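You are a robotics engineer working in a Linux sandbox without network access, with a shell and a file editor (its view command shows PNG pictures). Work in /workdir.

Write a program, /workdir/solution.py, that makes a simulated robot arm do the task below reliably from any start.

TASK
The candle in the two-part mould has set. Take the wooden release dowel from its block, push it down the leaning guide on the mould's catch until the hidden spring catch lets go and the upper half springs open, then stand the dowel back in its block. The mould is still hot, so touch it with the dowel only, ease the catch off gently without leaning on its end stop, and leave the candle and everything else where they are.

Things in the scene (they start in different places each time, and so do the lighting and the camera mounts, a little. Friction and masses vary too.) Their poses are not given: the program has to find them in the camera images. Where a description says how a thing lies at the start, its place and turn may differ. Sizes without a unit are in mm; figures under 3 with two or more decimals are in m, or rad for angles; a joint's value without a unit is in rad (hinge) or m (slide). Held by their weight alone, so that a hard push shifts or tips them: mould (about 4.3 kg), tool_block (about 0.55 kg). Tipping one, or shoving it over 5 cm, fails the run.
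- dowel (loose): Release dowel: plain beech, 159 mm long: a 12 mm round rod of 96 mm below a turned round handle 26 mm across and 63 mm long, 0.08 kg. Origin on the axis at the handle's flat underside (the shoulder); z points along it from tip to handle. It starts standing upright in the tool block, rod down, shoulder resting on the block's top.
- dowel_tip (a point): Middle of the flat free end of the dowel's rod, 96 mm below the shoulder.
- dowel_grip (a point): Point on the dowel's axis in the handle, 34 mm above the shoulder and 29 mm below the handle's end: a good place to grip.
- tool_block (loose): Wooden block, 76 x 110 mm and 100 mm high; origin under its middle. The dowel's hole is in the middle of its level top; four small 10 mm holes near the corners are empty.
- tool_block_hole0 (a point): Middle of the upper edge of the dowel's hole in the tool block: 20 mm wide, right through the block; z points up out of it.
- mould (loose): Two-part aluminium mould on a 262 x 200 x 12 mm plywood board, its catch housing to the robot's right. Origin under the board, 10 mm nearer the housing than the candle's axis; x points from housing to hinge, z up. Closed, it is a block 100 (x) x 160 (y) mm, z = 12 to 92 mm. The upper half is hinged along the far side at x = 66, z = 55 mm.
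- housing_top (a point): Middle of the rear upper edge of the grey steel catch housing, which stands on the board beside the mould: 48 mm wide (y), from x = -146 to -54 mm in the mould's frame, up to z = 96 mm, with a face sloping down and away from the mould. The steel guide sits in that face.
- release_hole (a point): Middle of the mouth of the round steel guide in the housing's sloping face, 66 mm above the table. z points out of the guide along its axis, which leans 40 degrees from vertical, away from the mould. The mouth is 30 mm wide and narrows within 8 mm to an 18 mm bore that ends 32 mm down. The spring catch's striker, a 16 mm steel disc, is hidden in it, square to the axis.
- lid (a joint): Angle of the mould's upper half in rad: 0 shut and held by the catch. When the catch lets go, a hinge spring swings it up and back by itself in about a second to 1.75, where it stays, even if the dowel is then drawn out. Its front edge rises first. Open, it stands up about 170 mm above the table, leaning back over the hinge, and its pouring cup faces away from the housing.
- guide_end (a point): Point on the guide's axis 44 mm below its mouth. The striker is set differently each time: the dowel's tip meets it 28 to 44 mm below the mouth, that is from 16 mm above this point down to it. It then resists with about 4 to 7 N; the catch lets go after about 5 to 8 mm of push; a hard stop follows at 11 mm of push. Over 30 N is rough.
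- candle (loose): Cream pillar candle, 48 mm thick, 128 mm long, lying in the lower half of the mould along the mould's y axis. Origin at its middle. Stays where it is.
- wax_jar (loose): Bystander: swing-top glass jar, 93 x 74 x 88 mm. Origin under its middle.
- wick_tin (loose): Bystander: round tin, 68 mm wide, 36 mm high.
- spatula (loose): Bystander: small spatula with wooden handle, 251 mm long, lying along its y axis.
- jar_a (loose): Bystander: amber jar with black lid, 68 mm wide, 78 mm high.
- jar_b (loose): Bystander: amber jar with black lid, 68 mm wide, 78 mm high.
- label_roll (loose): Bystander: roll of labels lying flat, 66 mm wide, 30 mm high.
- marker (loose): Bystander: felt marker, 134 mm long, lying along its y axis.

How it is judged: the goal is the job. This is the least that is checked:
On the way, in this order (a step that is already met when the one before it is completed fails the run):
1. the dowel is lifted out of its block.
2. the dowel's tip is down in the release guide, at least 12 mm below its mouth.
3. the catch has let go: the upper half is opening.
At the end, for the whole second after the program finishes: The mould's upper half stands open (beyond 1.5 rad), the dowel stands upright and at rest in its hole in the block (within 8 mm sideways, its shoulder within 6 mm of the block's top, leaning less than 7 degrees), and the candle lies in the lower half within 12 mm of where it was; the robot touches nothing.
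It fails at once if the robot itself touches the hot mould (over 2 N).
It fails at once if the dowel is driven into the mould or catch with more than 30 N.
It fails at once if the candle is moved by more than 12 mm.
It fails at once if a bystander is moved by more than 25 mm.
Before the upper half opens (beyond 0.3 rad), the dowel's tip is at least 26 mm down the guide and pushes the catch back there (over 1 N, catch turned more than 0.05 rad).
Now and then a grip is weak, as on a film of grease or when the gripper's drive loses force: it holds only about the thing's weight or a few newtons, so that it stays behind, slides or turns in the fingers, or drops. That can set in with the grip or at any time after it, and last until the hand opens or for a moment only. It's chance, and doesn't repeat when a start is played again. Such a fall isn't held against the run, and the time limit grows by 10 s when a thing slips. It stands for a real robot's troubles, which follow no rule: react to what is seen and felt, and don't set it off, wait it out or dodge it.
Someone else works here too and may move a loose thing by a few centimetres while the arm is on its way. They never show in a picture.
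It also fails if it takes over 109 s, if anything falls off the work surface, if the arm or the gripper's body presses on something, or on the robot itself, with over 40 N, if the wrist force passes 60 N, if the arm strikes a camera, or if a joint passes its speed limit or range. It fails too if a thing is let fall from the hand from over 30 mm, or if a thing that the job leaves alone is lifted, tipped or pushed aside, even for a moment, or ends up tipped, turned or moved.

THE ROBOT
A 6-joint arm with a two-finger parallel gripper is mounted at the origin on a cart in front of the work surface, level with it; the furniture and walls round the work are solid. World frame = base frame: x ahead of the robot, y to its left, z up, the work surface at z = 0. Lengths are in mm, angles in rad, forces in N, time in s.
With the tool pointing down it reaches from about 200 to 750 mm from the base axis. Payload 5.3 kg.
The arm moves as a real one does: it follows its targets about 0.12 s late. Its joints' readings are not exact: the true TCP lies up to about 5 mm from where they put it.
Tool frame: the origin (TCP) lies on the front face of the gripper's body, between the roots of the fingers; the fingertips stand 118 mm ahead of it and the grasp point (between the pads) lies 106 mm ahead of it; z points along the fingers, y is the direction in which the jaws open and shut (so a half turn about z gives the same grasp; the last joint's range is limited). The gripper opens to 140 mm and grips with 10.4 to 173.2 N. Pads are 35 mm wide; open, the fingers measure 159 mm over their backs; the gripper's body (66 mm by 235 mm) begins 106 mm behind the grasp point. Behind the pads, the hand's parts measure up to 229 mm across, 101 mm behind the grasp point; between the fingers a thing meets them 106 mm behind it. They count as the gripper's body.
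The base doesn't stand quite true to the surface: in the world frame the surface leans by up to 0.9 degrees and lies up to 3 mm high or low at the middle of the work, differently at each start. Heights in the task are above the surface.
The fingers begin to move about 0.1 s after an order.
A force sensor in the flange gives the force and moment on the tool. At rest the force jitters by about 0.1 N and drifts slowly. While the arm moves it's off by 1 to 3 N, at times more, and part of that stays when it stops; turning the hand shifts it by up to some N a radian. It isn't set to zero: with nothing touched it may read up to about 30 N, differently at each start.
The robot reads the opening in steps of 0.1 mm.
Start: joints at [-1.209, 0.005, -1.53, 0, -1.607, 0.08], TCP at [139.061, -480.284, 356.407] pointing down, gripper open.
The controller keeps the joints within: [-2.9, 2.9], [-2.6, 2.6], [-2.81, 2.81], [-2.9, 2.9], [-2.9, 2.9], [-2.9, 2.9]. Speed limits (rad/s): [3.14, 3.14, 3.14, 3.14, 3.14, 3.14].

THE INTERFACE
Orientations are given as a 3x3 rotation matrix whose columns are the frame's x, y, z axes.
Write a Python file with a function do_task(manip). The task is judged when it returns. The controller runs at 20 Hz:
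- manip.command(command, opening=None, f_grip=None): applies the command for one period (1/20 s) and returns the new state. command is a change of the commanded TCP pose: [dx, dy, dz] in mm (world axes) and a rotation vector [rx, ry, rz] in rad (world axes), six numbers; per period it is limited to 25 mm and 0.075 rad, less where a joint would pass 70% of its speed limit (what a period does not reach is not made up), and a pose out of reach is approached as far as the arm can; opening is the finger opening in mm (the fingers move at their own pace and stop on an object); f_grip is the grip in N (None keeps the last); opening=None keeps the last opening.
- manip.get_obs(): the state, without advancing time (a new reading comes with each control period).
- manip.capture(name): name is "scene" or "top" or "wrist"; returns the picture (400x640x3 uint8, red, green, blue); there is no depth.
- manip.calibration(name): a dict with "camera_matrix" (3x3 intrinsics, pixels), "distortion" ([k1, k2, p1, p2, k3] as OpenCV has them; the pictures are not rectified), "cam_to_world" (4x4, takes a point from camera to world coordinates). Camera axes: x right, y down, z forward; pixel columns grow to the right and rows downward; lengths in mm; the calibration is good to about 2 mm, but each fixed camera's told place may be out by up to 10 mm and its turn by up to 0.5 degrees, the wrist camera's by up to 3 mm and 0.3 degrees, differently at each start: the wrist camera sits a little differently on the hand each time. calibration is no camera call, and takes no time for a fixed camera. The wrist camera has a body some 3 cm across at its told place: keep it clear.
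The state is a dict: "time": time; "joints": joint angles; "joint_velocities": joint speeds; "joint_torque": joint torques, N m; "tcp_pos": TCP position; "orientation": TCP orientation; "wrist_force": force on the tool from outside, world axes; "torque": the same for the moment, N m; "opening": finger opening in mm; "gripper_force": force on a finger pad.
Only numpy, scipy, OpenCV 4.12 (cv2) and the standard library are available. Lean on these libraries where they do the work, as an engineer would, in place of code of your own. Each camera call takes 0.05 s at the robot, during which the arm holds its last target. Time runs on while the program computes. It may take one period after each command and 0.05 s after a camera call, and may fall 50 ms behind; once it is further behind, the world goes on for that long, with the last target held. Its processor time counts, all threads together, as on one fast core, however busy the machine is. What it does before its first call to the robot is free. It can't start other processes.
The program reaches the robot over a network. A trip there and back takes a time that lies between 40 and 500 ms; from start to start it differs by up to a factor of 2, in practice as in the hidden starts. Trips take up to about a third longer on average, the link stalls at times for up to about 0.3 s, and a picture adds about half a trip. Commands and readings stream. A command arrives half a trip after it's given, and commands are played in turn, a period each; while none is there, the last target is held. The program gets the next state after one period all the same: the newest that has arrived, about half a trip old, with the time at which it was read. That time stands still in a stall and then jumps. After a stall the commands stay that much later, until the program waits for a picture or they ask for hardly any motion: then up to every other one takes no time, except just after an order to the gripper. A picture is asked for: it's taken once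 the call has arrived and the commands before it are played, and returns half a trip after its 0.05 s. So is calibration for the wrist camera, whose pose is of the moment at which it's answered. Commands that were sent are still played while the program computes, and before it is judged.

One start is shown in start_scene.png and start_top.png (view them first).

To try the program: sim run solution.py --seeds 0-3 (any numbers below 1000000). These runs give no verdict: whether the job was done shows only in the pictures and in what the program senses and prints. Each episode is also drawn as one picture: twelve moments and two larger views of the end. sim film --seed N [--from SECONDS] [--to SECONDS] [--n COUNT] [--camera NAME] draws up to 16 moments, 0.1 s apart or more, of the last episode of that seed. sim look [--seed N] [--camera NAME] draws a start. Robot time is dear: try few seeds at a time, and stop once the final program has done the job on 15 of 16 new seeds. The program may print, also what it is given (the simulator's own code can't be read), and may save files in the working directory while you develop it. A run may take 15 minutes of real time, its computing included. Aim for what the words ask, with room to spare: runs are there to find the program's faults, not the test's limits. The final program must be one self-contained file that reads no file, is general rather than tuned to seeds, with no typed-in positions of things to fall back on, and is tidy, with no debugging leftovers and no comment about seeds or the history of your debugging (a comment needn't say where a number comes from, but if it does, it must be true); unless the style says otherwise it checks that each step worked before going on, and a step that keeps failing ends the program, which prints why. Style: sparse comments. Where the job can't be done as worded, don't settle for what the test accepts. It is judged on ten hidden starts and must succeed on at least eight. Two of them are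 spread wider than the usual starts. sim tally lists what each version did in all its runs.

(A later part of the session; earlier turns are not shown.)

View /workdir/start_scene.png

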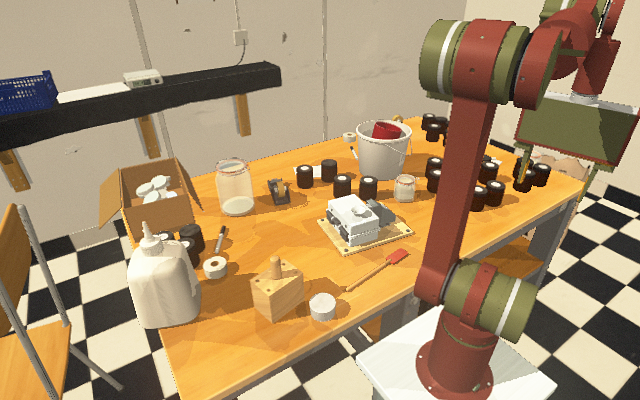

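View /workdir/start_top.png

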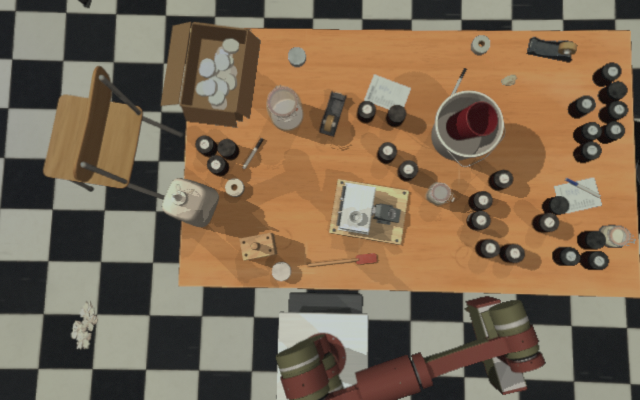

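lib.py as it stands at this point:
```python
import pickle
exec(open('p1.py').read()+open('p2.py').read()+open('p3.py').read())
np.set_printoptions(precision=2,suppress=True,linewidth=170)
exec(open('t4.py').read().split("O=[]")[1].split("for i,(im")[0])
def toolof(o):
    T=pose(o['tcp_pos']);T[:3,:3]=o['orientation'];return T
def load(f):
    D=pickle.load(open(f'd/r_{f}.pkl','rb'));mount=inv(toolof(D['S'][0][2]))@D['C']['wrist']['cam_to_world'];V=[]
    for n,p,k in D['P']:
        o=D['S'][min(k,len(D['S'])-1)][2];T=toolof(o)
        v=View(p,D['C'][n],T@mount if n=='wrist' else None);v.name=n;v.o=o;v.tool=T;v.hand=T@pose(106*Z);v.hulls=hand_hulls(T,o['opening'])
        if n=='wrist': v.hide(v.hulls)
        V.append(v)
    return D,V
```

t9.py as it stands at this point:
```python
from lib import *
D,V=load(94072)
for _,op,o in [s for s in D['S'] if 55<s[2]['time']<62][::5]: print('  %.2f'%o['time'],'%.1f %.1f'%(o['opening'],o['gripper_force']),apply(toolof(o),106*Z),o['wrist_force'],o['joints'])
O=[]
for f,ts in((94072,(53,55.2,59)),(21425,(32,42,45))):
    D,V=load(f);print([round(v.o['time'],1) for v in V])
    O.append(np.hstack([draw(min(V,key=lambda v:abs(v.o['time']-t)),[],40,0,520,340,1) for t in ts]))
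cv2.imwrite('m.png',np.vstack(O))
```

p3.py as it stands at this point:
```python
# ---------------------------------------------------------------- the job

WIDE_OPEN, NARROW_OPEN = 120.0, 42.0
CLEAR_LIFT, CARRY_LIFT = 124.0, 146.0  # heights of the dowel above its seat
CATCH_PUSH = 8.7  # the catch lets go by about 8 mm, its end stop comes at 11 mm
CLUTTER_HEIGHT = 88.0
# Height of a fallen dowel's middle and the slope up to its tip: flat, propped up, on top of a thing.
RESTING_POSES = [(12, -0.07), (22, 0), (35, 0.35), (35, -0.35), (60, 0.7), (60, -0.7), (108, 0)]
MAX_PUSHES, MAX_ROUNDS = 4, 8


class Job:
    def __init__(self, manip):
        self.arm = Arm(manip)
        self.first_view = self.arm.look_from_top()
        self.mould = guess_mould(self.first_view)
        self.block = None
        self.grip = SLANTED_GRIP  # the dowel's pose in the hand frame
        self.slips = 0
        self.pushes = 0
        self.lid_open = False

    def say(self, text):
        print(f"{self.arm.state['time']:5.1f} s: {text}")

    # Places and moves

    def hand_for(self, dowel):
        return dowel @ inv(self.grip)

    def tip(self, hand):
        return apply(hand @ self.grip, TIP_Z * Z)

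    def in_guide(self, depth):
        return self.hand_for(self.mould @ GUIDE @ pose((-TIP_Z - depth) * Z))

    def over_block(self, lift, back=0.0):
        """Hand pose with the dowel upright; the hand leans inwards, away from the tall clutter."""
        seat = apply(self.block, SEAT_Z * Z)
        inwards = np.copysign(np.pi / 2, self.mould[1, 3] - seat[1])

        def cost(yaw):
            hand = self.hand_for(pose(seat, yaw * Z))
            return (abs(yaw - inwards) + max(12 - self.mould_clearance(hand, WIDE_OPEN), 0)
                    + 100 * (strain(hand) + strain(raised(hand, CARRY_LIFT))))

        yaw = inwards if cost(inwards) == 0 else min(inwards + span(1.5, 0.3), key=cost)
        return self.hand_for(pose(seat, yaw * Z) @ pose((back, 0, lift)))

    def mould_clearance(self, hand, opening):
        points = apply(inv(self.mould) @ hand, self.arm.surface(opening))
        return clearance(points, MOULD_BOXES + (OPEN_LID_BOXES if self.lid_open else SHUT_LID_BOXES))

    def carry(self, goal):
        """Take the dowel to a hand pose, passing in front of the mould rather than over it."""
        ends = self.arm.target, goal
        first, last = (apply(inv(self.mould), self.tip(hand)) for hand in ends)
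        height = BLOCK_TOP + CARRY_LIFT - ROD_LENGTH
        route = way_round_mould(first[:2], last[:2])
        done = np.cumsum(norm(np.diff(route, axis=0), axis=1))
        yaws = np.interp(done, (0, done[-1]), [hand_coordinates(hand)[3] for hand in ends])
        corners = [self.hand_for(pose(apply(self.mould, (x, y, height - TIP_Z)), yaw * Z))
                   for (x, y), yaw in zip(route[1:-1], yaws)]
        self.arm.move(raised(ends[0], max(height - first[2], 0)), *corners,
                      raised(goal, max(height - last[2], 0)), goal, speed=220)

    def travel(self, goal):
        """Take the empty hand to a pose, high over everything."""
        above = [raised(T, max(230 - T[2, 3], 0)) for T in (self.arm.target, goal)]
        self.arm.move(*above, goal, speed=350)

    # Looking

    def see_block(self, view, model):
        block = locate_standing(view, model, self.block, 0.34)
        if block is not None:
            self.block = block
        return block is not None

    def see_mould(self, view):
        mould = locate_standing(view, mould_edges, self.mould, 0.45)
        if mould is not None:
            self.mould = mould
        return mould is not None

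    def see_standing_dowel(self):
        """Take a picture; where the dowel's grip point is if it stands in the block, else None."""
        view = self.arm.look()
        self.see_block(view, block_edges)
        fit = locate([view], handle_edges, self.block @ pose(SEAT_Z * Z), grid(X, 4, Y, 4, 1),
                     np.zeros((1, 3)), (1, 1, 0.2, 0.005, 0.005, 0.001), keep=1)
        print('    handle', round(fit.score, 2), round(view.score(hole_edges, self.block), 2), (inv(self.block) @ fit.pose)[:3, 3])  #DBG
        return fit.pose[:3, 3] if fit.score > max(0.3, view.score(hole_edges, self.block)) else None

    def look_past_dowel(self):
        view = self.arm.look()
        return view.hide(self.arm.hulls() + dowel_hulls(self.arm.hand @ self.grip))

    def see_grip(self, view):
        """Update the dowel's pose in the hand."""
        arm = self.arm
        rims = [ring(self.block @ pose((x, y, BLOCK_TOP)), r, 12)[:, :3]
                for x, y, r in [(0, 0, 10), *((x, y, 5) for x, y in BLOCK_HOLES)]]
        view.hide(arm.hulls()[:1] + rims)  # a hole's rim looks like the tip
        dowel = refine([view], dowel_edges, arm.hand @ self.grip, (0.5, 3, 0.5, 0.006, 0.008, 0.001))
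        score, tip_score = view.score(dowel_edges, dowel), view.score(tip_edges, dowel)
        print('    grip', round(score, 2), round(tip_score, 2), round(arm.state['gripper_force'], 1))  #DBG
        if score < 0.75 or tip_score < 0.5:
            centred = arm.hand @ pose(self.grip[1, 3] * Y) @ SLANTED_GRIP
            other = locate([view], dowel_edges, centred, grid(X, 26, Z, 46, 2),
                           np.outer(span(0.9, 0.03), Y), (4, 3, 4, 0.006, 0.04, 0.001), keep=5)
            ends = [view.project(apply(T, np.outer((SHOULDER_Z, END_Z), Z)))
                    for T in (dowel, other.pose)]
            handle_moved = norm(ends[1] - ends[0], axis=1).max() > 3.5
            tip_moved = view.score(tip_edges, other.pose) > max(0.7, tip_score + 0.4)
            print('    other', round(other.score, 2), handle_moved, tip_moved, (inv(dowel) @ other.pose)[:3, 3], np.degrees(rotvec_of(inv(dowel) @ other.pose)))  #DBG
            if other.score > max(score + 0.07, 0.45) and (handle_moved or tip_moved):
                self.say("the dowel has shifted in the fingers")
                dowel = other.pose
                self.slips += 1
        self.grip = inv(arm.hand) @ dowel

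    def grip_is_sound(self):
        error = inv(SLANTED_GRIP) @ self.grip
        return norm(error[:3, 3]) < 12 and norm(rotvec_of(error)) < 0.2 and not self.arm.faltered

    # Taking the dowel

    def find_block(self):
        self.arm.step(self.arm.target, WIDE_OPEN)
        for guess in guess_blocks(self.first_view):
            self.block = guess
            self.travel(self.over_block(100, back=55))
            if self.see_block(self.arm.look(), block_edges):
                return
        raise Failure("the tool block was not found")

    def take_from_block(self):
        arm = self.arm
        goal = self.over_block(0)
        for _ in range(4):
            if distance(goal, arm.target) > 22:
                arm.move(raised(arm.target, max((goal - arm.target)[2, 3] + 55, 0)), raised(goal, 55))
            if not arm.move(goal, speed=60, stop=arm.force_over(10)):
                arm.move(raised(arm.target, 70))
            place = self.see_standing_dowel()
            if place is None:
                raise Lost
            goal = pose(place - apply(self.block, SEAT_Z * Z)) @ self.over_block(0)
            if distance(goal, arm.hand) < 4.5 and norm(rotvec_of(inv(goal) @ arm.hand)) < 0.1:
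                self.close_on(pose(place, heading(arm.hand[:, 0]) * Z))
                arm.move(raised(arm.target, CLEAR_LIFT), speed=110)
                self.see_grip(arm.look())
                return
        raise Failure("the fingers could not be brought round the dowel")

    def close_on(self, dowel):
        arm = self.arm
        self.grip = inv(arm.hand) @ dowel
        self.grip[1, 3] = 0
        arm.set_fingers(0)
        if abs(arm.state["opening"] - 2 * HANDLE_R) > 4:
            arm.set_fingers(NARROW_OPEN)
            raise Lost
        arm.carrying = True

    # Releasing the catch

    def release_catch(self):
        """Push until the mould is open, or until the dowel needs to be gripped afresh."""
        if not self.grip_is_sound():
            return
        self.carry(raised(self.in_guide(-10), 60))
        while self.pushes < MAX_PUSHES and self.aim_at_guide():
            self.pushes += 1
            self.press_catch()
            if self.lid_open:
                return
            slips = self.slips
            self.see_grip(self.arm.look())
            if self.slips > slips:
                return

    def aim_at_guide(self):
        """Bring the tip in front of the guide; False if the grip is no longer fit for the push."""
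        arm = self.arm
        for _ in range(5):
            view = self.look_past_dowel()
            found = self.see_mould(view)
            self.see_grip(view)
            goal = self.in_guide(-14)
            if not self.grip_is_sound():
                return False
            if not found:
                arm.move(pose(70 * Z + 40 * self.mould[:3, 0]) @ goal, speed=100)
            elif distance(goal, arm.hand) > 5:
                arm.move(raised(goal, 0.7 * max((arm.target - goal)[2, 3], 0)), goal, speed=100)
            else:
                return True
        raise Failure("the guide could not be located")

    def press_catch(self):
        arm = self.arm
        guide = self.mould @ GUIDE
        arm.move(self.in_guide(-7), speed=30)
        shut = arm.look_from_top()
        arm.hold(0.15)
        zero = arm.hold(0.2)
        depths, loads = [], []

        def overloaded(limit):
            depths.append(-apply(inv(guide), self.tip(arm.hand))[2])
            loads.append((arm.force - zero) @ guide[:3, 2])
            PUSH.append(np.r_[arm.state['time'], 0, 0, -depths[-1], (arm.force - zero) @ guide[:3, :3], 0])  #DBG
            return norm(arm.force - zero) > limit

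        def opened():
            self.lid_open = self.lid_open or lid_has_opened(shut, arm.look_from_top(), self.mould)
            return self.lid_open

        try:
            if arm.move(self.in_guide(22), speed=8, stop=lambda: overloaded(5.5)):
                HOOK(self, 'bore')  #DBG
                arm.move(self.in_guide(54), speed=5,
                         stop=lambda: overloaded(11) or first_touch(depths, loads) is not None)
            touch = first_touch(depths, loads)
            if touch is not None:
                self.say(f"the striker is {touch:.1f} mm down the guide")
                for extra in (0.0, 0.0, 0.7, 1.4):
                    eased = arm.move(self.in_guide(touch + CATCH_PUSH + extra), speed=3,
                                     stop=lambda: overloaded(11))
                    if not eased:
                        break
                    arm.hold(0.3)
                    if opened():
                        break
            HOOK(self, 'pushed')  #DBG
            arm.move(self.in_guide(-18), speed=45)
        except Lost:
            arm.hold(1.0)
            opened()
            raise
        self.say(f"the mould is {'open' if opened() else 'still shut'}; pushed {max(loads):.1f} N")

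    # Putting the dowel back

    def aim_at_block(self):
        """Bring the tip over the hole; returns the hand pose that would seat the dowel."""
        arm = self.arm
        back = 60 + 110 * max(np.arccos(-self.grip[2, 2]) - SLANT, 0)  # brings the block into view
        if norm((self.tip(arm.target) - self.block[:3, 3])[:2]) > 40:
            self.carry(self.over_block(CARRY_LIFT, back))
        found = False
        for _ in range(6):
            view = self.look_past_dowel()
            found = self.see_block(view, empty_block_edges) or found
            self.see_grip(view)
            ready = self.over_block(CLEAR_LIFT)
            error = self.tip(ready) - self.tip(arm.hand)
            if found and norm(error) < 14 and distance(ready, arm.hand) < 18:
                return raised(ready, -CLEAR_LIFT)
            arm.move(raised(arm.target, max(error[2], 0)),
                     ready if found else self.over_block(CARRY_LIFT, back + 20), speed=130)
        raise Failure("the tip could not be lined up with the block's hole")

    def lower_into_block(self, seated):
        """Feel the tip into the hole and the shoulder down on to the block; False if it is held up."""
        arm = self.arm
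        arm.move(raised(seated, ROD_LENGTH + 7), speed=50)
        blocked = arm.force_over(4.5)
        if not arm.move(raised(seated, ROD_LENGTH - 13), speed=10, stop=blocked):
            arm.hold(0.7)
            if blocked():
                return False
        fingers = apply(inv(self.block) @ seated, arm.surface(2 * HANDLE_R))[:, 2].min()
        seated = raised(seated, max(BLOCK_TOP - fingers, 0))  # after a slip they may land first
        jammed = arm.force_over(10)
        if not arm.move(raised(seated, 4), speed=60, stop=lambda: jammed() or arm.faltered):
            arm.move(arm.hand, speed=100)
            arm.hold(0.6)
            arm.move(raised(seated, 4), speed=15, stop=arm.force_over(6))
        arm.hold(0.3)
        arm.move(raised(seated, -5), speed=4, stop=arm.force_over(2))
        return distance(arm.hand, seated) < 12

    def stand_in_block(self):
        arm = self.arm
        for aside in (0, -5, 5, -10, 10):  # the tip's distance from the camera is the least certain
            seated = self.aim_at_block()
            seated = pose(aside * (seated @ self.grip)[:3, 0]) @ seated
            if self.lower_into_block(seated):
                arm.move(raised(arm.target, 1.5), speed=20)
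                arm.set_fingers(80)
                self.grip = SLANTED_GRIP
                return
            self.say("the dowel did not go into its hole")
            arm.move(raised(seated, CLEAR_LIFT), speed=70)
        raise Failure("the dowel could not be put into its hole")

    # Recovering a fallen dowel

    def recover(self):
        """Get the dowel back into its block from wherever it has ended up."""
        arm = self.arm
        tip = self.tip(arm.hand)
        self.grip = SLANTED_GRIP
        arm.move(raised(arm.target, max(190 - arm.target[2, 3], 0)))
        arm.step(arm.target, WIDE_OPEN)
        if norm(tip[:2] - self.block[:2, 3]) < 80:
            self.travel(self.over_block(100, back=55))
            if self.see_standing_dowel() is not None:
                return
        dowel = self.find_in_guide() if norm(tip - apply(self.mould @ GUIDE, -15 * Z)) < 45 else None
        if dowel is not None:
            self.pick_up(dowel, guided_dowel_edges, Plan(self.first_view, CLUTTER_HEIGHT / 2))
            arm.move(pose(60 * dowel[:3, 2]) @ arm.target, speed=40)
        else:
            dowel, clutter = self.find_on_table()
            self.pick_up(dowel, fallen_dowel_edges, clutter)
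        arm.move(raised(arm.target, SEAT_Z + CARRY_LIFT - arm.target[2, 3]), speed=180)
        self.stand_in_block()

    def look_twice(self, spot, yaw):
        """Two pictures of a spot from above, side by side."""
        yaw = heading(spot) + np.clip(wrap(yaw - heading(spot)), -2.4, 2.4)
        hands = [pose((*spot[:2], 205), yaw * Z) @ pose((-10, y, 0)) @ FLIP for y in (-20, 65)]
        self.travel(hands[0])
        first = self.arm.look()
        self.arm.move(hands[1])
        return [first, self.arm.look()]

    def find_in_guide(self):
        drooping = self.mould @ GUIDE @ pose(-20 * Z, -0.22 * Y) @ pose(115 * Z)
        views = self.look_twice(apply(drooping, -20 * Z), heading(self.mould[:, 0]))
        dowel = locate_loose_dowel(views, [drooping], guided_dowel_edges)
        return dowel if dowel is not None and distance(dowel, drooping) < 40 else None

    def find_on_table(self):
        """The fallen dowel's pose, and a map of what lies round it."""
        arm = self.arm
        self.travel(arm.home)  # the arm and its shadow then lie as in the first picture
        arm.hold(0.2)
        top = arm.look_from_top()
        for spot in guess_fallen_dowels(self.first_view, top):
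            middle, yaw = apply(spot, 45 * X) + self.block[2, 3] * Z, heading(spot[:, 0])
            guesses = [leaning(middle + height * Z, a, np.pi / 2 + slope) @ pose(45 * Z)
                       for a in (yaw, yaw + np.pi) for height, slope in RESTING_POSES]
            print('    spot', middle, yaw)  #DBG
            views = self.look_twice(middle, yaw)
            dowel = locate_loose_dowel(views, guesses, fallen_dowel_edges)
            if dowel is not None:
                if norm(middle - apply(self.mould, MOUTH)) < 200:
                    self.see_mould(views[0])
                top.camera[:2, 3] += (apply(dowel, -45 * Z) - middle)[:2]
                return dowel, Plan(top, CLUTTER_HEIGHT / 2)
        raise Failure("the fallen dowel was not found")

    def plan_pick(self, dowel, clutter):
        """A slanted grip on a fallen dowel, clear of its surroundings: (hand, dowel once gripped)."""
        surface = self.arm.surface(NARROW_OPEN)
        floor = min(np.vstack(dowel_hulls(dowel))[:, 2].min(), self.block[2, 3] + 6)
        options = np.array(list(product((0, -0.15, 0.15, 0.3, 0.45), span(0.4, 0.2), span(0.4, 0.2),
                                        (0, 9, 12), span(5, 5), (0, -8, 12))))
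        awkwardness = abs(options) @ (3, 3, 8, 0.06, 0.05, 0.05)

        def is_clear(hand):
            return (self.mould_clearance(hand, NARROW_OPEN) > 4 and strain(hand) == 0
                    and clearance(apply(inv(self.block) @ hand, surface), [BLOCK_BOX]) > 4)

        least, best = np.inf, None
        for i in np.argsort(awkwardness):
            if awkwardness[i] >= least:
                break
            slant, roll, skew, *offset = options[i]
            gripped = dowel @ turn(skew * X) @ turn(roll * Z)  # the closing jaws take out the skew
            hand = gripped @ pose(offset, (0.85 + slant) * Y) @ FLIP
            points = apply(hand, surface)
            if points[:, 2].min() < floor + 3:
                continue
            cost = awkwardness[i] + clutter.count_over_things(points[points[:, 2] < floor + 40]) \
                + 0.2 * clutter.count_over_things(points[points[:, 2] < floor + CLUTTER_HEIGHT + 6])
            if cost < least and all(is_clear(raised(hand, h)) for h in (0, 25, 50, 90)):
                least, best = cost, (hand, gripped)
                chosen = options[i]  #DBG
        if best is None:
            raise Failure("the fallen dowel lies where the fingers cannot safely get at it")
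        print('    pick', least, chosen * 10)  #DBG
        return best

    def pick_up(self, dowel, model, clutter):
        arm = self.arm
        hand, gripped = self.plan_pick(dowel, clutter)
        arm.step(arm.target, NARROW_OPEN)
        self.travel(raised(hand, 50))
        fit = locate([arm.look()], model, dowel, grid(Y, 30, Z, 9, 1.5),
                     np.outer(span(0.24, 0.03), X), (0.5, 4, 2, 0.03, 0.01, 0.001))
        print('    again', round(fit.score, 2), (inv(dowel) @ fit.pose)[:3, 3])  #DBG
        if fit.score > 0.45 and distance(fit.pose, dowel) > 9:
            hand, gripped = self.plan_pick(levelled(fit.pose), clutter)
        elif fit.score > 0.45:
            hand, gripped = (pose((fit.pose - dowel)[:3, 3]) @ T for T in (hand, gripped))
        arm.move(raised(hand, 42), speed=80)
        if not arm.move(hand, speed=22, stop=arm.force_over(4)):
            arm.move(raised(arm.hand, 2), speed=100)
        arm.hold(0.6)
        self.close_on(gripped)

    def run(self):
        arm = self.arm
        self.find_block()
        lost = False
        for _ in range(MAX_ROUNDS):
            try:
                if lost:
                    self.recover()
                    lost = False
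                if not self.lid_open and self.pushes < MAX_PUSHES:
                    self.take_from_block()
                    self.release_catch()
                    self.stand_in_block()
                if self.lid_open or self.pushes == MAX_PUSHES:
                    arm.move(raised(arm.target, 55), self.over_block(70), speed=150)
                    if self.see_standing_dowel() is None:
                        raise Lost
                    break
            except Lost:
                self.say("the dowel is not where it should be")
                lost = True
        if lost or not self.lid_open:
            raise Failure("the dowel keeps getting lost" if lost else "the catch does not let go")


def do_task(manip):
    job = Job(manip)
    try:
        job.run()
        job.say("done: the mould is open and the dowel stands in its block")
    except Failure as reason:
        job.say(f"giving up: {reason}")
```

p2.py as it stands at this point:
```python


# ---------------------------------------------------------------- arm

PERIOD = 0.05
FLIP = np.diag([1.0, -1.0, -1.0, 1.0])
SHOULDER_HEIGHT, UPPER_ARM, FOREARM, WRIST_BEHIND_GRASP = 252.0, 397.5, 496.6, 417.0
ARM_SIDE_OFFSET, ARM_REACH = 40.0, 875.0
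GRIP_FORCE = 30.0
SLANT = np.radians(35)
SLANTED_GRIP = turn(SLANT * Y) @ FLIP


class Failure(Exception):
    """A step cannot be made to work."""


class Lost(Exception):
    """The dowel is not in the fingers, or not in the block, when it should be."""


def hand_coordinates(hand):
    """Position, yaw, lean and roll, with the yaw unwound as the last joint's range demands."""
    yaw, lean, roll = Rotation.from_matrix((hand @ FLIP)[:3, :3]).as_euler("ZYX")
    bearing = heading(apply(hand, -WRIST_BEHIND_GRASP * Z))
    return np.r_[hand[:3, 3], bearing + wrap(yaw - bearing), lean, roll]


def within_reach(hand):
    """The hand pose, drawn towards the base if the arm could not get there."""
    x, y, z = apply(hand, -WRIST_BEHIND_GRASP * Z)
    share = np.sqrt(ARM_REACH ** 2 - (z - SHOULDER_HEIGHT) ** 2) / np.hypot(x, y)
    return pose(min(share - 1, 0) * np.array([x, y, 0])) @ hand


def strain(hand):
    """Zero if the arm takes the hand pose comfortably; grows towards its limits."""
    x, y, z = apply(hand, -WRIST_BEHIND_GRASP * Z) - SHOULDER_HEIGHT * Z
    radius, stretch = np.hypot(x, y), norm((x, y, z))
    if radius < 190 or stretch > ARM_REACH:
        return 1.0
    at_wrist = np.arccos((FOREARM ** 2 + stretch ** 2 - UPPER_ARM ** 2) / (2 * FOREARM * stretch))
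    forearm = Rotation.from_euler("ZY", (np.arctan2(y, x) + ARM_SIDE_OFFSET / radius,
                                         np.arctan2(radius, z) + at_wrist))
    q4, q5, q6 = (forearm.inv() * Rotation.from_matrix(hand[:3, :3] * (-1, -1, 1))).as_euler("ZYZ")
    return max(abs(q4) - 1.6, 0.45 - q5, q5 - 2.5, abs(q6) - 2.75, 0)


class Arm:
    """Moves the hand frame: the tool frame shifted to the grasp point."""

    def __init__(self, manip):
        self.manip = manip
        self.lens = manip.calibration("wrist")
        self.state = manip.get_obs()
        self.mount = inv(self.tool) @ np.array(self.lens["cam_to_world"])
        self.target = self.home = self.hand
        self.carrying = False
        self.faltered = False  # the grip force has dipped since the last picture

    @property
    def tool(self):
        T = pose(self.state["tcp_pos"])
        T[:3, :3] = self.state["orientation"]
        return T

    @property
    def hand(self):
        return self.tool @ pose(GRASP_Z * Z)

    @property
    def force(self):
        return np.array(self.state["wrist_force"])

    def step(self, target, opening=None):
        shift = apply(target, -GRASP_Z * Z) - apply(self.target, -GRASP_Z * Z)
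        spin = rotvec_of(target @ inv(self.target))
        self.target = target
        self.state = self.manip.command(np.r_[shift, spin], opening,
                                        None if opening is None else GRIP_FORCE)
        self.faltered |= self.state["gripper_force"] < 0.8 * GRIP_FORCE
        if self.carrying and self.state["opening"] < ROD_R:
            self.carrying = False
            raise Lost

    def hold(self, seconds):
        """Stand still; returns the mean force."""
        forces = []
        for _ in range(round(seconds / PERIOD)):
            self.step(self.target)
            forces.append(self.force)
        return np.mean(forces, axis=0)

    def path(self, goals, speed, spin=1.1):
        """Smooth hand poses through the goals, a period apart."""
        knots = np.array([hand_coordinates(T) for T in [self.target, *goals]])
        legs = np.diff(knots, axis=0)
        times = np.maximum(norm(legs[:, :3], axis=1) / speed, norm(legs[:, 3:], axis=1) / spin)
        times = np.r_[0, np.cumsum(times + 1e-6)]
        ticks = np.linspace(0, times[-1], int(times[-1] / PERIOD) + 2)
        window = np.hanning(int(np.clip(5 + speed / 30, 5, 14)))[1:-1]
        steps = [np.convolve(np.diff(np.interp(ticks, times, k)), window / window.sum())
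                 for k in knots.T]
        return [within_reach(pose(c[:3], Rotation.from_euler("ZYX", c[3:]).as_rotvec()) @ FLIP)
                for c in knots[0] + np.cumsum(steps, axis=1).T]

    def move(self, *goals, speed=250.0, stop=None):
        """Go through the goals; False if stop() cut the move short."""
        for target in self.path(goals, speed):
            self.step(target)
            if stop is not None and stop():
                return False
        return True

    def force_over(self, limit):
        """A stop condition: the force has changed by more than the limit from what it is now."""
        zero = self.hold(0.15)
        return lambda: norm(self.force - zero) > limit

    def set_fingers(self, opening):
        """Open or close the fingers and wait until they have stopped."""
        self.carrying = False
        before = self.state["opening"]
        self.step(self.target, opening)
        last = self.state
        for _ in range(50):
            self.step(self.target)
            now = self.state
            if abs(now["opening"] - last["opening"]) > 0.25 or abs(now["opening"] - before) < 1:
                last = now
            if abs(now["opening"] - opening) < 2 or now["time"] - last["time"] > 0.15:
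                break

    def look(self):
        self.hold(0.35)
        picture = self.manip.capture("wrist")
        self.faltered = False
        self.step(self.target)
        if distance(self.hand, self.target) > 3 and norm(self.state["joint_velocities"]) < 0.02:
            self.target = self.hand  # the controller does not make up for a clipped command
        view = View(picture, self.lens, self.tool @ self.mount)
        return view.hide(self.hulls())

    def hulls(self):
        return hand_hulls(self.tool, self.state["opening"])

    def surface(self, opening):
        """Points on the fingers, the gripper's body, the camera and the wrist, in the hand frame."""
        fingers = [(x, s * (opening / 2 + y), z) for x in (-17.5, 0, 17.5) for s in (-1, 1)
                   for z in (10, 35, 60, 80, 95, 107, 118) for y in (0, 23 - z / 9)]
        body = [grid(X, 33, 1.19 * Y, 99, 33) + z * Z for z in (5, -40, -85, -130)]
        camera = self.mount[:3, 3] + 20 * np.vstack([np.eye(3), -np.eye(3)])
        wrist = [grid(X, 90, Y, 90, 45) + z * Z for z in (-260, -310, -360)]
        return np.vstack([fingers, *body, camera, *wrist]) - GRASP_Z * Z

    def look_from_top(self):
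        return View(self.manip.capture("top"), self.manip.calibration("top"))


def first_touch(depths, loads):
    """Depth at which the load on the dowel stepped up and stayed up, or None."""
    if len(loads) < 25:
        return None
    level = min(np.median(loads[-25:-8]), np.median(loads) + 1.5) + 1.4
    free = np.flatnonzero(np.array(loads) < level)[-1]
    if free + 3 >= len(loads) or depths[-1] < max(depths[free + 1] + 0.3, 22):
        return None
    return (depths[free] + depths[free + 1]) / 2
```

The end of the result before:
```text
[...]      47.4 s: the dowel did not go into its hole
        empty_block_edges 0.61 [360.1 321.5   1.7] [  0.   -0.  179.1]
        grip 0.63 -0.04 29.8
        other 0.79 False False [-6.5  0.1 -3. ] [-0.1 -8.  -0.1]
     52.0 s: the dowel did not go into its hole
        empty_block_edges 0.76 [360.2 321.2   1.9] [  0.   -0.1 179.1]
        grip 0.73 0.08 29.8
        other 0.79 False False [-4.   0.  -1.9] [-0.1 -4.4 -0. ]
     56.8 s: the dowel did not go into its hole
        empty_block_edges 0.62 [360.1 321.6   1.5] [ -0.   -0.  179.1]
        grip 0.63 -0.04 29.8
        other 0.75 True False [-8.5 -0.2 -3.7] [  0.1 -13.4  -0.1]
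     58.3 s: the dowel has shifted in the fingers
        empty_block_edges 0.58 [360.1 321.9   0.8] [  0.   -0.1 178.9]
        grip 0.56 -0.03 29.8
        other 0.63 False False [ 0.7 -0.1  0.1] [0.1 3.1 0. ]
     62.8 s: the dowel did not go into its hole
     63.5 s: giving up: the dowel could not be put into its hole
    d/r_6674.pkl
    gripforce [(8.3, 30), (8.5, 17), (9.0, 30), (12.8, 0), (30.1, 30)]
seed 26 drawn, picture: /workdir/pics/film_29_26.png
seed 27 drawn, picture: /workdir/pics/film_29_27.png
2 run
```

```bash
cd /workdir; cat > t9.py <<'E'
from lib import *
D,V=load(12618)
for _,op,o in [s for s in D['S'] if 44.5<s[2]['time']<62][::3]: print('  %.2f'%o['time'],'%.1f %.1f'%(o['opening'],o['gripper_force']),apply(toolof(o),106*Z),o['wrist_force'],o['joints'])
O=[]
for f,ts in((6674,(26,36.8,38.6)),(6674,(40.3,49,58.3)),(12618,(39,41,45))):
    D,V=load(f);print([round(v.o['time'],1) for v in V])
    O.append(np.hstack([draw(min(V,key=lambda v:abs(v.o['time']-t)),[],140,0,340,340,1.5) for t in ts]))
cv2.imwrite('m.png',np.vstack(O))
D,V=load(6674)
for _,op,o in [s for s in D['S'] if 28<s[2]['time']<31][::3]: print('  %.2f'%o['time'],'%.1f %.1f'%(o['opening'],o['gripper_force']),apply(toolof(o),106*Z),o['wrist_force'])
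E
python3 t9.py
```

View /workdir/m.png

```text
  44.63 42.0 0.0 [326.21  66.85  61.63] [ 2.73 -0.62 -2.44] [-0.42 -0.48 -2.39  0.6  -1.3  -1.77]
  44.76 42.0 0.0 [326.25  66.81  61.53] [ 2.55 -0.64 -2.5 ] [-0.42 -0.48 -2.39  0.6  -1.3  -1.77]
  44.93 42.0 0.0 [326.26  66.85  61.48] [ 2.93 -0.61 -2.53] [-0.42 -0.48 -2.39  0.6  -1.3  -1.77]
  45.04 42.0 0.0 [326.42  66.77  61.13] [ 2.59 -0.71 -2.23] [-0.42 -0.48 -2.39  0.6  -1.3  -1.77]
  45.23 42.0 0.0 [328.1   66.14  56.39] [ 2.6  -0.23 -2.86] [-0.42 -0.47 -2.39  0.6  -1.29 -1.78]
  45.39 42.0 0.0 [328.72  66.59  53.4 ] [ 2.77 -0.63 -2.8 ] [-0.42 -0.46 -2.39  0.6  -1.28 -1.78]
  45.52 42.0 0.0 [328.88  67.05  53.08] [ 2.62 -0.81 -2.37] [-0.42 -0.46 -2.39  0.6  -1.28 -1.78]
  45.67 42.0 0.0 [328.83  67.49  51.02] [ 2.99 -0.75 -2.24] [-0.42 -0.46 -2.4   0.6  -1.27 -1.79]
  45.78 42.0 0.0 [328.75  67.71  48.77] [ 2.55 -0.36 -2.65] [-0.42 -0.46 -2.4   0.6  -1.27 -1.79]
  45.98 42.0 0.0 [328.69  67.85  44.46] [ 2.32 -0.57 -2.13] [-0.42 -0.45 -2.4   0.61 -1.26 -1.8 ]
  46.14 42.0 0.0 [328.65  67.9   41.53] [ 2.78 -0.87 -2.11] [-0.42 -0.44 -2.41  0.61 -1.25 -1.8 ]
  46.27 42.0 0.0 [328.7   67.92  39.2 ] [ 2.71 -0.63 -2.1 ] [-0.42 -0.44 -2.41  0.61 -1.25 -1.81]
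  46.44 42.0 0.0 [328.67  68.03  35.48] [ 2.85 -0.78 -2.18] [-0.42 -0.43 -2.41  0.61 -1.24 -1.82]
  46.58 42.0 0.0 [328.67  68.08  32.62] [ 2.55 -0.87 -2.05] [-0.42 -0.43 -2.42  0.61 -1.23 -1.82]
  46.74 42.0 0.0 [328.64  68.18  29.04] [ 2.59 -0.84 -2.69] [-0.42 -0.42 -2.42  0.61 -1.22 -1.83]
  46.87 42.0 0.0 [328.64  68.2   26.35] [ 2.84 -0.38 -2.64] [-0.42 -0.41 -2.42  0.62 -1.22 -1.83]
  46.98 42.0 0.0 [328.6   68.27  23.81] [ 3.2  -0.68 -2.06] [-0.42 -0.41 -2.43  0.62 -1.21 -1.84]
  47.17 42.0 0.0 [328.59  68.39  19.88] [ 2.86 -0.7  -2.99] [-0.42 -0.4  -2.43  0.62 -1.2  -1.84]
  47.20 42.0 0.0 [328.59  68.38  19.17] [ 2.92 -0.48 -2.2 ] [-0.42 -0.4  -2.43  0.62 -1.2  -1.85]
[0.8, 4.5, 7.5, 10.7, 17.8, 22.1, 23.8, 26.5, 36.8, 38.6, 40.1, 44.5, 48.9, 53.7, 58.3, 59.9]
[0.8, 4.5, 7.5, 10.7, 17.8, 22.1, 23.8, 26.5, 36.8, 38.6, 40.1, 44.5, 48.9, 53.7, 58.3, 59.9]
[0.8, 4.8, 7.7, 11.0, 11.9, 26.6, 29.8, 36.5, 40.2, 41.9, 44.6]
  28.04 42.0 0.0 [421.13 -84.78  50.99] [-6.28  1.35  3.64]
  28.25 42.0 0.0 [420.78 -85.16  46.37] [-6.03  1.32  3.15]
  28.40 42.0 0.0 [420.8  -85.14  43.13] [-6.59  1.41  3.51]
  28.51 42.0 0.0 [420.76 -85.1   41.02] [-6.02  1.57  3.45]
  28.68 42.0 0.0 [420.84 -85.13  37.59] [-6.34  1.5   3.2 ]
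  28.85 42.0 0.0 [420.81 -85.1   33.81] [-6.36  1.32  3.38]
  28.99 42.0 0.0 [420.83 -85.13  30.77] [-6.39  1.25  3.07]
  29.12 42.0 0.0 [420.81 -85.14  28.07] [-5.94  1.31  3.41]
  29.30 42.0 0.0 [420.82 -85.13  24.14] [-6.42  1.64  3.86]
  29.46 42.0 0.0 [420.76 -85.12  22.01] [-5.99  1.19  2.92]
  29.59 42.0 0.0 [420.8  -85.14  21.76] [-5.79  1.37  3.16]
  29.74 42.0 0.0 [420.82 -85.14  21.74] [-5.96  1.34  3.23]
  29.91 42.0 0.0 [420.82 -85.14  21.72] [-5.7   1.56  3.27]
  30.02 40.8 0.0 [420.79 -85.14  21.73] [-5.84  1.36  3.48]
  30.19 25.5 29.8 [420.82 -85.15  21.74] [-5.83  1.32  3.22]
  30.35 25.5 29.8 [420.79 -85.15  21.74] [-6.15  1.26  2.99]
  30.50 25.5 29.8 [420.8  -85.11  21.74] [-5.9   1.16  2.95]
  30.66 25.5 29.8 [420.81 -85.13  21.74] [-6.07  1.25  3.29]
  30.80 25.5 29.8 [420.82 -85.15  21.72] [-6.13  1.27  2.97]
  30.95 25.5 29.8 [418.84 -83.87  26.6 ] [-7.42  1.57 -1.19]
```

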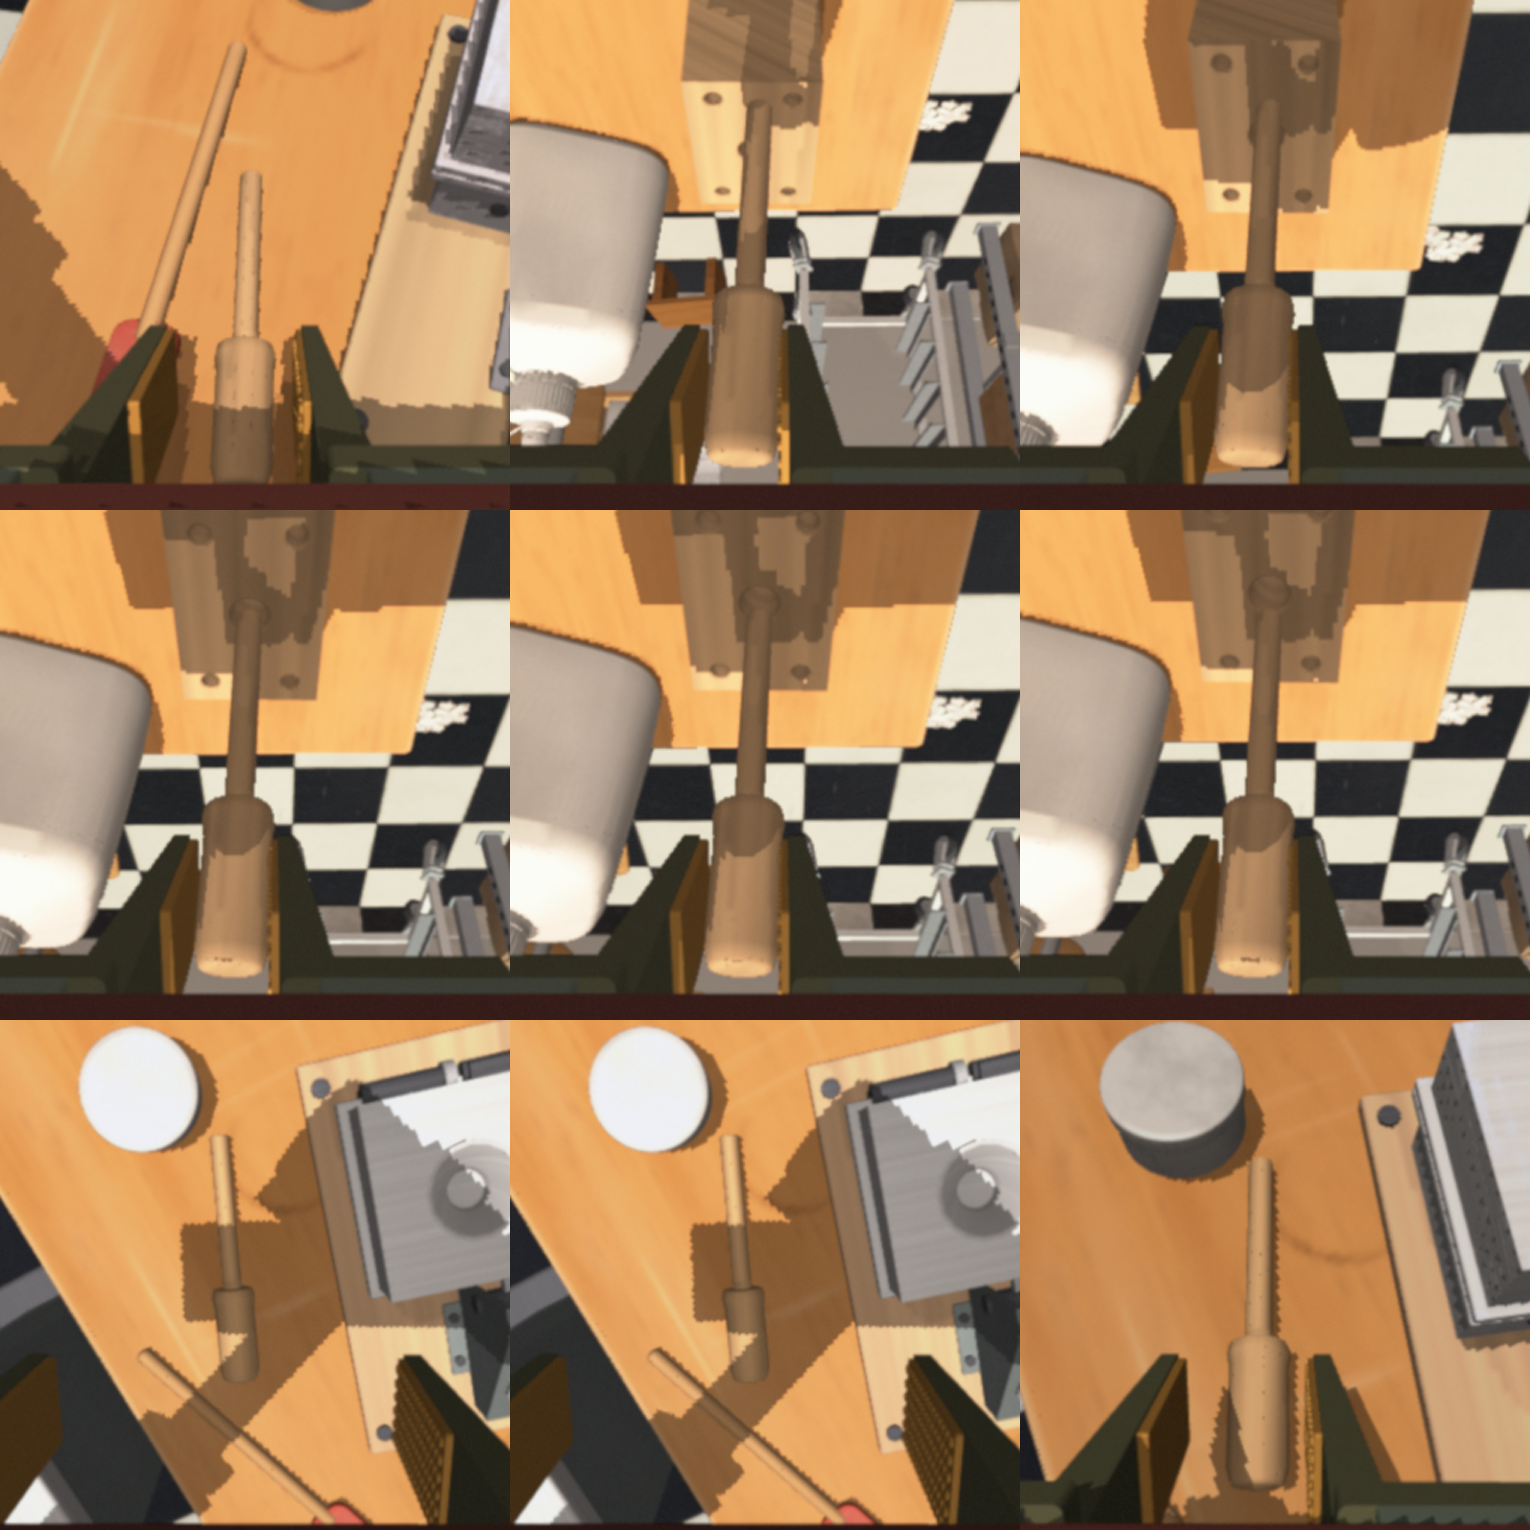

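```bash
cd /workdir; python3 - <<'E'
def rep(a,b):
    global s
    assert a in s,a
    s=s.replace(a,b)
s=open('p3.py').read()
a=s.index("        back = 60 + 110");b=s.index('        raise Failure("the tip could not be lined')
s=s[:a]+'''        if norm((self.tip(arm.target) - self.block[:3, 3])[:2]) > 40:
            self.carry(self.beside_block())
        found = False
        for _ in range(7):
            view = self.look_past_dowel()
            found = self.see_block(view, empty_block_edges) or found
            self.see_grip(view)
            ready = self.over_block(CLEAR_LIFT)
            error = self.tip(ready) - self.tip(arm.hand)
            if not found:
                goal = self.beside_block(further=40)
            elif self.tip_in_doubt:
                goal, self.tip_in_doubt = self.beside_block(further=-30), False
            elif norm(error) > 14 or distance(ready, arm.hand) > 18:
                goal = ready
            else:
                return raised(ready, -CLEAR_LIFT)
            arm.move(raised(arm.target, max(error[2], 0)), goal, speed=150)
'''+s[b:]
rep('''    def mould_clearance''','''    def beside_block(self, further=0.0):
        """Hand pose that shows the whole block, and the tip against the table."""
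        slant = np.arccos(-self.grip[2, 2])
        hand = self.over_block(CARRY_LIFT, 60 + further + 110 * max(slant - SLANT, 0))
        return hand @ pose(np.copysign(75, -hand[0, 1]) * Y)

    def mould_clearance''')
rep("        self.slips = 0\n","        self.tip_in_doubt = False\n        self.slips = 0\n")
rep("max(0.7, tip_score + 0.4)","max(0.6, tip_score + 0.4)")
rep('''                dowel = other.pose
                self.slips += 1
''','''                dowel, self.tip_in_doubt = other.pose, True
                self.slips += 1
        self.tip_in_doubt &= view.score(tip_edges, dowel) < 0.6
''')
rep('''            self.say("the dowel did not go into its hole")
''','''            self.say("the dowel did not go into its hole")
            self.tip_in_doubt = aside == 5
''')
rep("(0, -5, 5, -10, 10)","(0, -5, 5, 0, -10, 10)")
rep('''        if not arm.move(raised(seated, 4), speed=60, stop=lambda: jammed() or arm.faltered):
''','''        if not arm.move(raised(seated, 4), speed=60,
                        stop=lambda: jammed() or (arm.faltered and arm.grips_firmly)):
''')
rep("and not self.arm.faltered","and self.arm.grips_firmly")
rep("                    if opened():\n","                    if opened() or arm.faltered:\n")
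rep("floor = min(np.vstack(dowel_hulls(dowel))[:, 2].min(), self.block[2, 3] + 6)","floor = np.clip(dowel[2, 3] - HANDLE_R, self.block[2, 3], self.block[2, 3] + 5)")
rep('''                if norm(middle - apply(self.mould, MOUTH)) < 200:
                    self.see_mould(views[0])
''','''                if distance(dowel, self.mould) < 330:
                    self.see_mould(views[0])
                dowel = raised(dowel, max(self.block[2, 3] + HANDLE_R - dowel[2, 3], 0))
''')
rep('''        arm.move(raised(hand, 42), speed=80)
        if not arm.move(hand, speed=22, stop=arm.force_over(4)):
            arm.move(raised(arm.hand, 2), speed=100)
''','''        arm.move(raised(hand, 42), speed=80)
        touched = arm.force_over(3.5)
        if not (arm.move(raised(hand, 7), speed=18, stop=touched)
                and arm.move(hand, speed=5, stop=touched)):
            arm.move(raised(arm.hand, 2), speed=100)
''')
open('p3.py','w').write(s)
s=open('p2.py').read()
rep('''self.faltered |= self.state["gripper_force"] < 0.8 * GRIP_FORCE''','self.faltered |= not self.grips_firmly')
rep('''    def step(''','''    @property
    def grips_firmly(self):
        return self.state["gripper_force"] > 0.8 * GRIP_FORCE

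    def step(''')
rep("distance(self.hand, self.target) > 3","distance(self.hand, self.target) > 4.5")
open('p2.py','w').write(s)
E
cat p1.py p2.py p3.py tail.py inj2.py > dev.py; sim run dev.py --seeds 26-28
```

```text
seed 26: stopped at 119.01 s: out of time (119.01 s, 2.68 s of it while the program computed)
  peaks (forces smoothed over 0.04 s; joint_speed as a share of its limit): {'wrist_N': 21.79, 'joint_speed': 0.66}
  printed:
        block_edges 0.76 [542.8 299.9  -1.5] [ 0.2 -0.1 26.3]
        block_edges 0.79 [541.8 298.8  -2.3] [ 0.2 -0.  26.3]
        handle 0.94 0.22 [ -0.3  -0.8 134. ]
        grip 0.72 0.94 30.0
        other 0.89 True False [-10.    0.9  -7.9] [-0.2 -2.1 -0. ]
     10.9 s: the dowel has shifted in the fingers
        empty_block_edges 0.88 [542.3 299.5  -2.1] [ 0.1 -0.1 26.1]
        grip 0.88 0.84 30.0
        block_edges 0.76 [541.8 296.   -3.4] [ 0.1  0.  26.3]
        handle 0.95 0.07 [ -1.7  -2.8 133.9]
        block_edges 0.78 [539.  295.4  -3.6] [ 0.2  0.2 26.3]
        handle 0.96 0.08 [ -1.7  -3.  133.9]
        grip 0.9 0.97 30.0
     28.7 s: the dowel is not where it should be
        spot [375.2 113.9  -3.6] 1.4999999999999998
        loose [80.9 83.1] [381.4  57.2   9.7] [ -7.6 -99.5   6.7]
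        mould_edges 0.62 [510.1  81.9  -5.2] [-0.  -0.  75.4]
        pick 3.52 [  4.5   2.    0.  120.  -50.  120. ]
        again 0.89 [-0.1 -0.9 -0.9]
        empty_block_edges 0.66 [540.5 300.6  -1.2] [ 0.1  0.  25.5]
        grip 0.68 0.0 29.8
        other 0.63 False False [ 0.6 -0.2 -0.1] [-0.  -2.6  0. ]
        empty_block_edges 0.0 [540.5 300.6  -1.2] [ 0.   0.  25.5]
        empty_block_edges 0.17 [447.1 301.3   0.3] [-0.   0.   3.9]
        grip 0.78 0.0 29.8
        other 0.76 False False [0.1 0.2 0. ] [-0.6 -4.4  0.1]
     58.3 s: the dowel did not go into its hole
        empty_block_edges 0.0 [540.5 300.6  -1.2] [ 0.   0.  25.5]
        empty_block_edges 0.18 [445.  300.8   0.5] [ 0.  -0.  -0.5]
        grip 0.78 0.0 29.8
        other 0.75 False False [-2.7 -0.   0.5] [-1.3  1.7 -0. ]
        empty_block_edges 0.89 [542.9 291.7   2. ] [ 0.1  0.  26.2]
        grip 0.71 0.0 29.8
        other 0.65 False False [-0.   0.8 -0.1] [-1.1 -0.6  0. ]
        empty_block_edges 0.0 [542.9 291.7   2. ] [ 0.   0.  26.2]
        empty_block_edges 0.09 [623.5 313.2   2.9] [0.  0.  5.1]
        grip 0.8 0.0 29.8
        other 0.72 True False [ 0.2  1.4 -0.1] [-1.1  1.1 -0. ]
        block_edges 0.78 [542.4 295.8  -0.6] [ 0.1 -0.1 26.3]
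        handle 0.96 0.37 [  0.8   0.4 134.1]
        block_edges 0.76 [540.8 295.4  -2.4] [ 0.2  0.  26.2]
        handle 0.96 0.35 [  0.8   0.3 134.1]
        block_edges 0.76 [540.7 296.2  -2.2] [ 0.2  0.  26.2]
        handle 0.96 0.37 [  0.9   0.5 134.1]
        grip 0.89 0.98 30.0
        mould_edges 0.87 [511.9  82.5  -8. ] [ 0.3 -0.  75.1]
        grip 0.91 0.92 30.0
        mould_edges 0.89 [510.5  82.7  -7.1] [ 0.3  0.  75.4]
        grip 0.88 0.9 30.0
     94.7 s: the striker is 27.9 mm down the guide
        lid area 10332
     98.8 s: the mould is open; pushed 6.7 N
        empty_block_edges 0.61 [540.  296.9  -1.2] [ 0.1 -0.  26.2]
        grip 0.5 -0.2 30.0
        other 0.82 True True [ 0.3 -0.1 -1. ] [ -1.  -21.2   0.1]
    103.2 s: the dowel has shifted in the fingers
        empty_block_edges 0.4 [542.1 294.   -1.1] [ 0.  -0.  26.7]
        empty_block_edges 0.4 [542.1 294.   -1.1] [ 0.  -0.  26.7]
        grip 0.55 -0.28 30.0
        other 0.9 True False [-2.9 -0.5 -0.4] [ -0.4 -21.5   0. ]
    105.4 s: the dowel has shifted in the fingers
        empty_block_edges 0.14 [540.2 298.4  -1.4] [ 0.   0.  30.6]
        empty_block_edges 0.16 [463.4 316.5  -0.9] [ 0. -0. 43.]
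        grip 0.85 0.0 30.0
        other 0.87 False False [ 0.1 -0.1 -0.1] [ 0.1  1.1 -0. ]
        empty_block_edges 0.0 [529.8 296.3  -1.1] [ 0.  0. 29.]
        empty_block_edges 0.18 [454.2 291.5  -1.5] [ 0.   0.  -0.8]
        grip 0.83 0.0 30.0
        other 0.83 False False [-0.4  0.   0.1] [ 0.  0. -0.]
    113.1 s: the dowel did not go into its hole
        empty_block_edges 0.0 [528.7 298.5  -1.1] [ 0.  -0.  24.4]
        empty_block_edges 0.18 [455.  292.7  -1.3] [-0.   0.   0.2]
        grip 0.85 0.0 30.0
        other 0.82 False False [-1.2  0.1  0.3] [ 0.1  2.3 -0. ]
        empty_block_edges 0.32 [541.2 293.2   0.6] [ 0.  -0.  26.5]
        empty_block_edges 0.32 [541.2 293.2   0.6] [ 0.  -0.  26.5]
        grip 0.8 0.0 30.0
        other 0.8 False False [ 2.4 -0.3 -0.4] [-0.2 -5.1 -0. ]
    d/r_12618.pkl
    gripforce [(8.4, 30), (8.6, 17), (8.7, 3), (9.3, 30), (19.9, 0), (23.6, 30), (28.0, 0), (46.4, 30), (73.8, 0), (79.2, 30)]
seed 27: ran (90.72 s, 1.21 s of it while the program computed)
  peaks (forces smoothed over 0.04 s; joint_speed as a share of its limit): {'wrist_N': 9.01, 'joint_speed': 0.58}
  printed:
        block_edges 0.87 [361.2 321.5   2.1] [ -0.1  -0.1 179.2]
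        block_edges 0.64 [361.1 320.8   1.2] [ -0.2  -0.3 179. ]
        handle 0.82 0.12 [  0.5   1.2 134.2]
        grip 0.63 -0.07 29.8
        other 0.71 False False [-0.7  0.1 -0.3] [ 0.1  1.  -0. ]
     13.6 s: the dowel is not where it should be
        spot [429.2 -39.4   1.2] 1.7000000000000002
        loose [90.1 88.4] [434.9 -72.   13.1] [ 15.1 -98.6   7.2]
        mould_edges 0.92 [578.8  64.4  -3.5] [ 0.1 -0.2 83.1]
        pick 2.67 [  4.5   2.    0.  120.    0.    0. ]
        again 0.87 [-0.1  0.2 -0.1]
        empty_block_edges 0.84 [362.2 317.9   5.6] [ -0.2  -0.3 178.4]
        grip 0.68 0.93 29.6
        other 0.84 True False [-8.7 -0.4  1.8] [ 0.1 -7.1  0.1]
     38.1 s: the dowel has shifted in the fingers
        empty_block_edges 0.0 [362.2 317.9   5.6] [  0.    0.  178.4]
        empty_block_edges 0.12 [298.1 400.1   3.3] [ -0.   -0.  179.2]
        grip 0.82 0.96 29.6
        block_edges 0.67 [360.5 321.2   1.2] [ -0.2  -0.2 179.1]
        handle 0.74 0.11 [  0.4   2.7 134.1]
        block_edges 0.68 [360.2 321.7   1. ] [ -0.2  -0.3 179.2]
        handle 0.77 0.14 [  0.5   2.6 134.1]
        grip 0.73 0.35 29.8
        other 0.74 False False [ 0.8 -0.1  0.3] [0.  0.4 0. ]
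        mould_edges 0.86 [578.9  63.4  -4.2] [-0.1 -0.2 83.3]
        grip 0.87 0.96 29.8
        mould_edges 0.81 [578.1  63.3  -3.6] [-0.2 -0.3 83.4]
        grip 0.85 0.97 29.8
     69.3 s: the striker is 28.4 mm down the guide
        lid area 10053
     73.3 s: the mould is open; pushed 6.5 N
        empty_block_edges 0.92 [360.  322.7  -0.3] [ -0.3  -0.3 178.9]
        grip 0.87 0.98 29.8
        empty_block_edges 0.64 [360.2 321.3   1.2] [  0.   -0.1 179.1]
        grip 0.75 0.38 29.8
        other 0.82 False False [-8.   0.4 -4.3] [ -0.7 -10.1   0.1]
        block_edges 0.65 [360.2 321.    1. ] [  0.   -0.1 179.1]
        handle 0.74 0.13 [ -0.    0.3 134. ]
     89.2 s: done: the mould is open and the dowel stands in its block
    d/r_6674.pkl
    gripforce [(8.3, 30), (12.8, 0), (31.3, 30), (47.8, 0), (53.5, 30), (87.2, 0)]
seed 28: ran (88.93 s, 0.84 s of it while the program computed)
  peaks (forces smoothed over 0.04 s; joint_speed as a share of its limit): {'wrist_N': 10.04, 'joint_speed': 0.54}
  printed:
        block_edges 0.78 [468.8 241.9   0.2] [-0.  -0.2 23.3]
        block_edges 0.76 [468.4 241.6  -0.3] [-0.  -0.3 23.2]
        handle 0.84 0.19 [ -0.4  -0.7 134. ]
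        grip 0.83 0.98 30.0
     13.6 s: the dowel is not where it should be
        spot [499.7   3.   -0.3] 1.6
        loose [86.9 85.8] [498.7 -51.2  13.8] [   0.3 -100.     2.2]
        mould_edges 0.86 [640.9  70.6  -3.1] [ 0.1 -0.1 94.5]
        pick 0.72 [  0.   0.   0. 120.   0.   0.]
        again 0.82 [ 0.  -1.3 -0.8]
        empty_block_edges 0.95 [468.9 241.8   0.5] [ 0.  -0.2 23.3]
        grip 0.68 0.41 30.0
        other 0.8 False True [-0.1  0.  -0.3] [0.1 1.4 0. ]
     38.0 s: the dowel has shifted in the fingers
        empty_block_edges 0.65 [468.8 240.2   0.8] [-0.  -0.2 23. ]
        grip 0.84 0.97 30.0
        block_edges 0.72 [469.7 242.3   1.3] [-0.  -0.4 23.2]
        handle 0.91 0.04 [ -1.3  -3.6 133.8]
        grip 0.85 0.38 30.0
        other 0.86 False False [-1.7  0.3 -1.4] [-0.1 -0.3  0. ]
        mould_edges 0.85 [640.9  70.9  -2.5] [-0.1 -0.2 94.6]
        grip 0.82 0.93 30.0
        mould_edges 0.89 [640.8  70.6  -1.5] [-0.2 -0.3 94.7]
        grip 0.84 0.92 30.0
     67.0 s: the striker is 30.3 mm down the guide
        lid area 9945
     71.0 s: the mould is open; pushed 6.2 N
        empty_block_edges 0.96 [468.9 240.7  -0.3] [ 0.1 -0.1 23.5]
        grip 0.81 0.74 30.0
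        empty_block_edges 0.85 [469.3 240.5  -0.7] [ 0.  -0.1 23.4]
        grip 0.85 0.98 30.0
        block_edges 0.79 [469.5 240.5  -0.9] [ 0.  -0.2 23.3]
        handle 0.76 0.14 [  0.7   0.1 134.1]
     87.3 s: done: the mould is open and the dowel stands in its block
    d/r_31929.pkl
    gripforce [(8.4, 30), (12.8, 0), (31.4, 30), (48.1, 0), (50.6, 30), (85.3, 0)]
seed 26 drawn, picture: /workdir/pics/film_32_26.png
seed 27 drawn, picture: /workdir/pics/film_32_27.png
seed 28 drawn, picture: /workdir/pics/film_32_28.png
3 run
```

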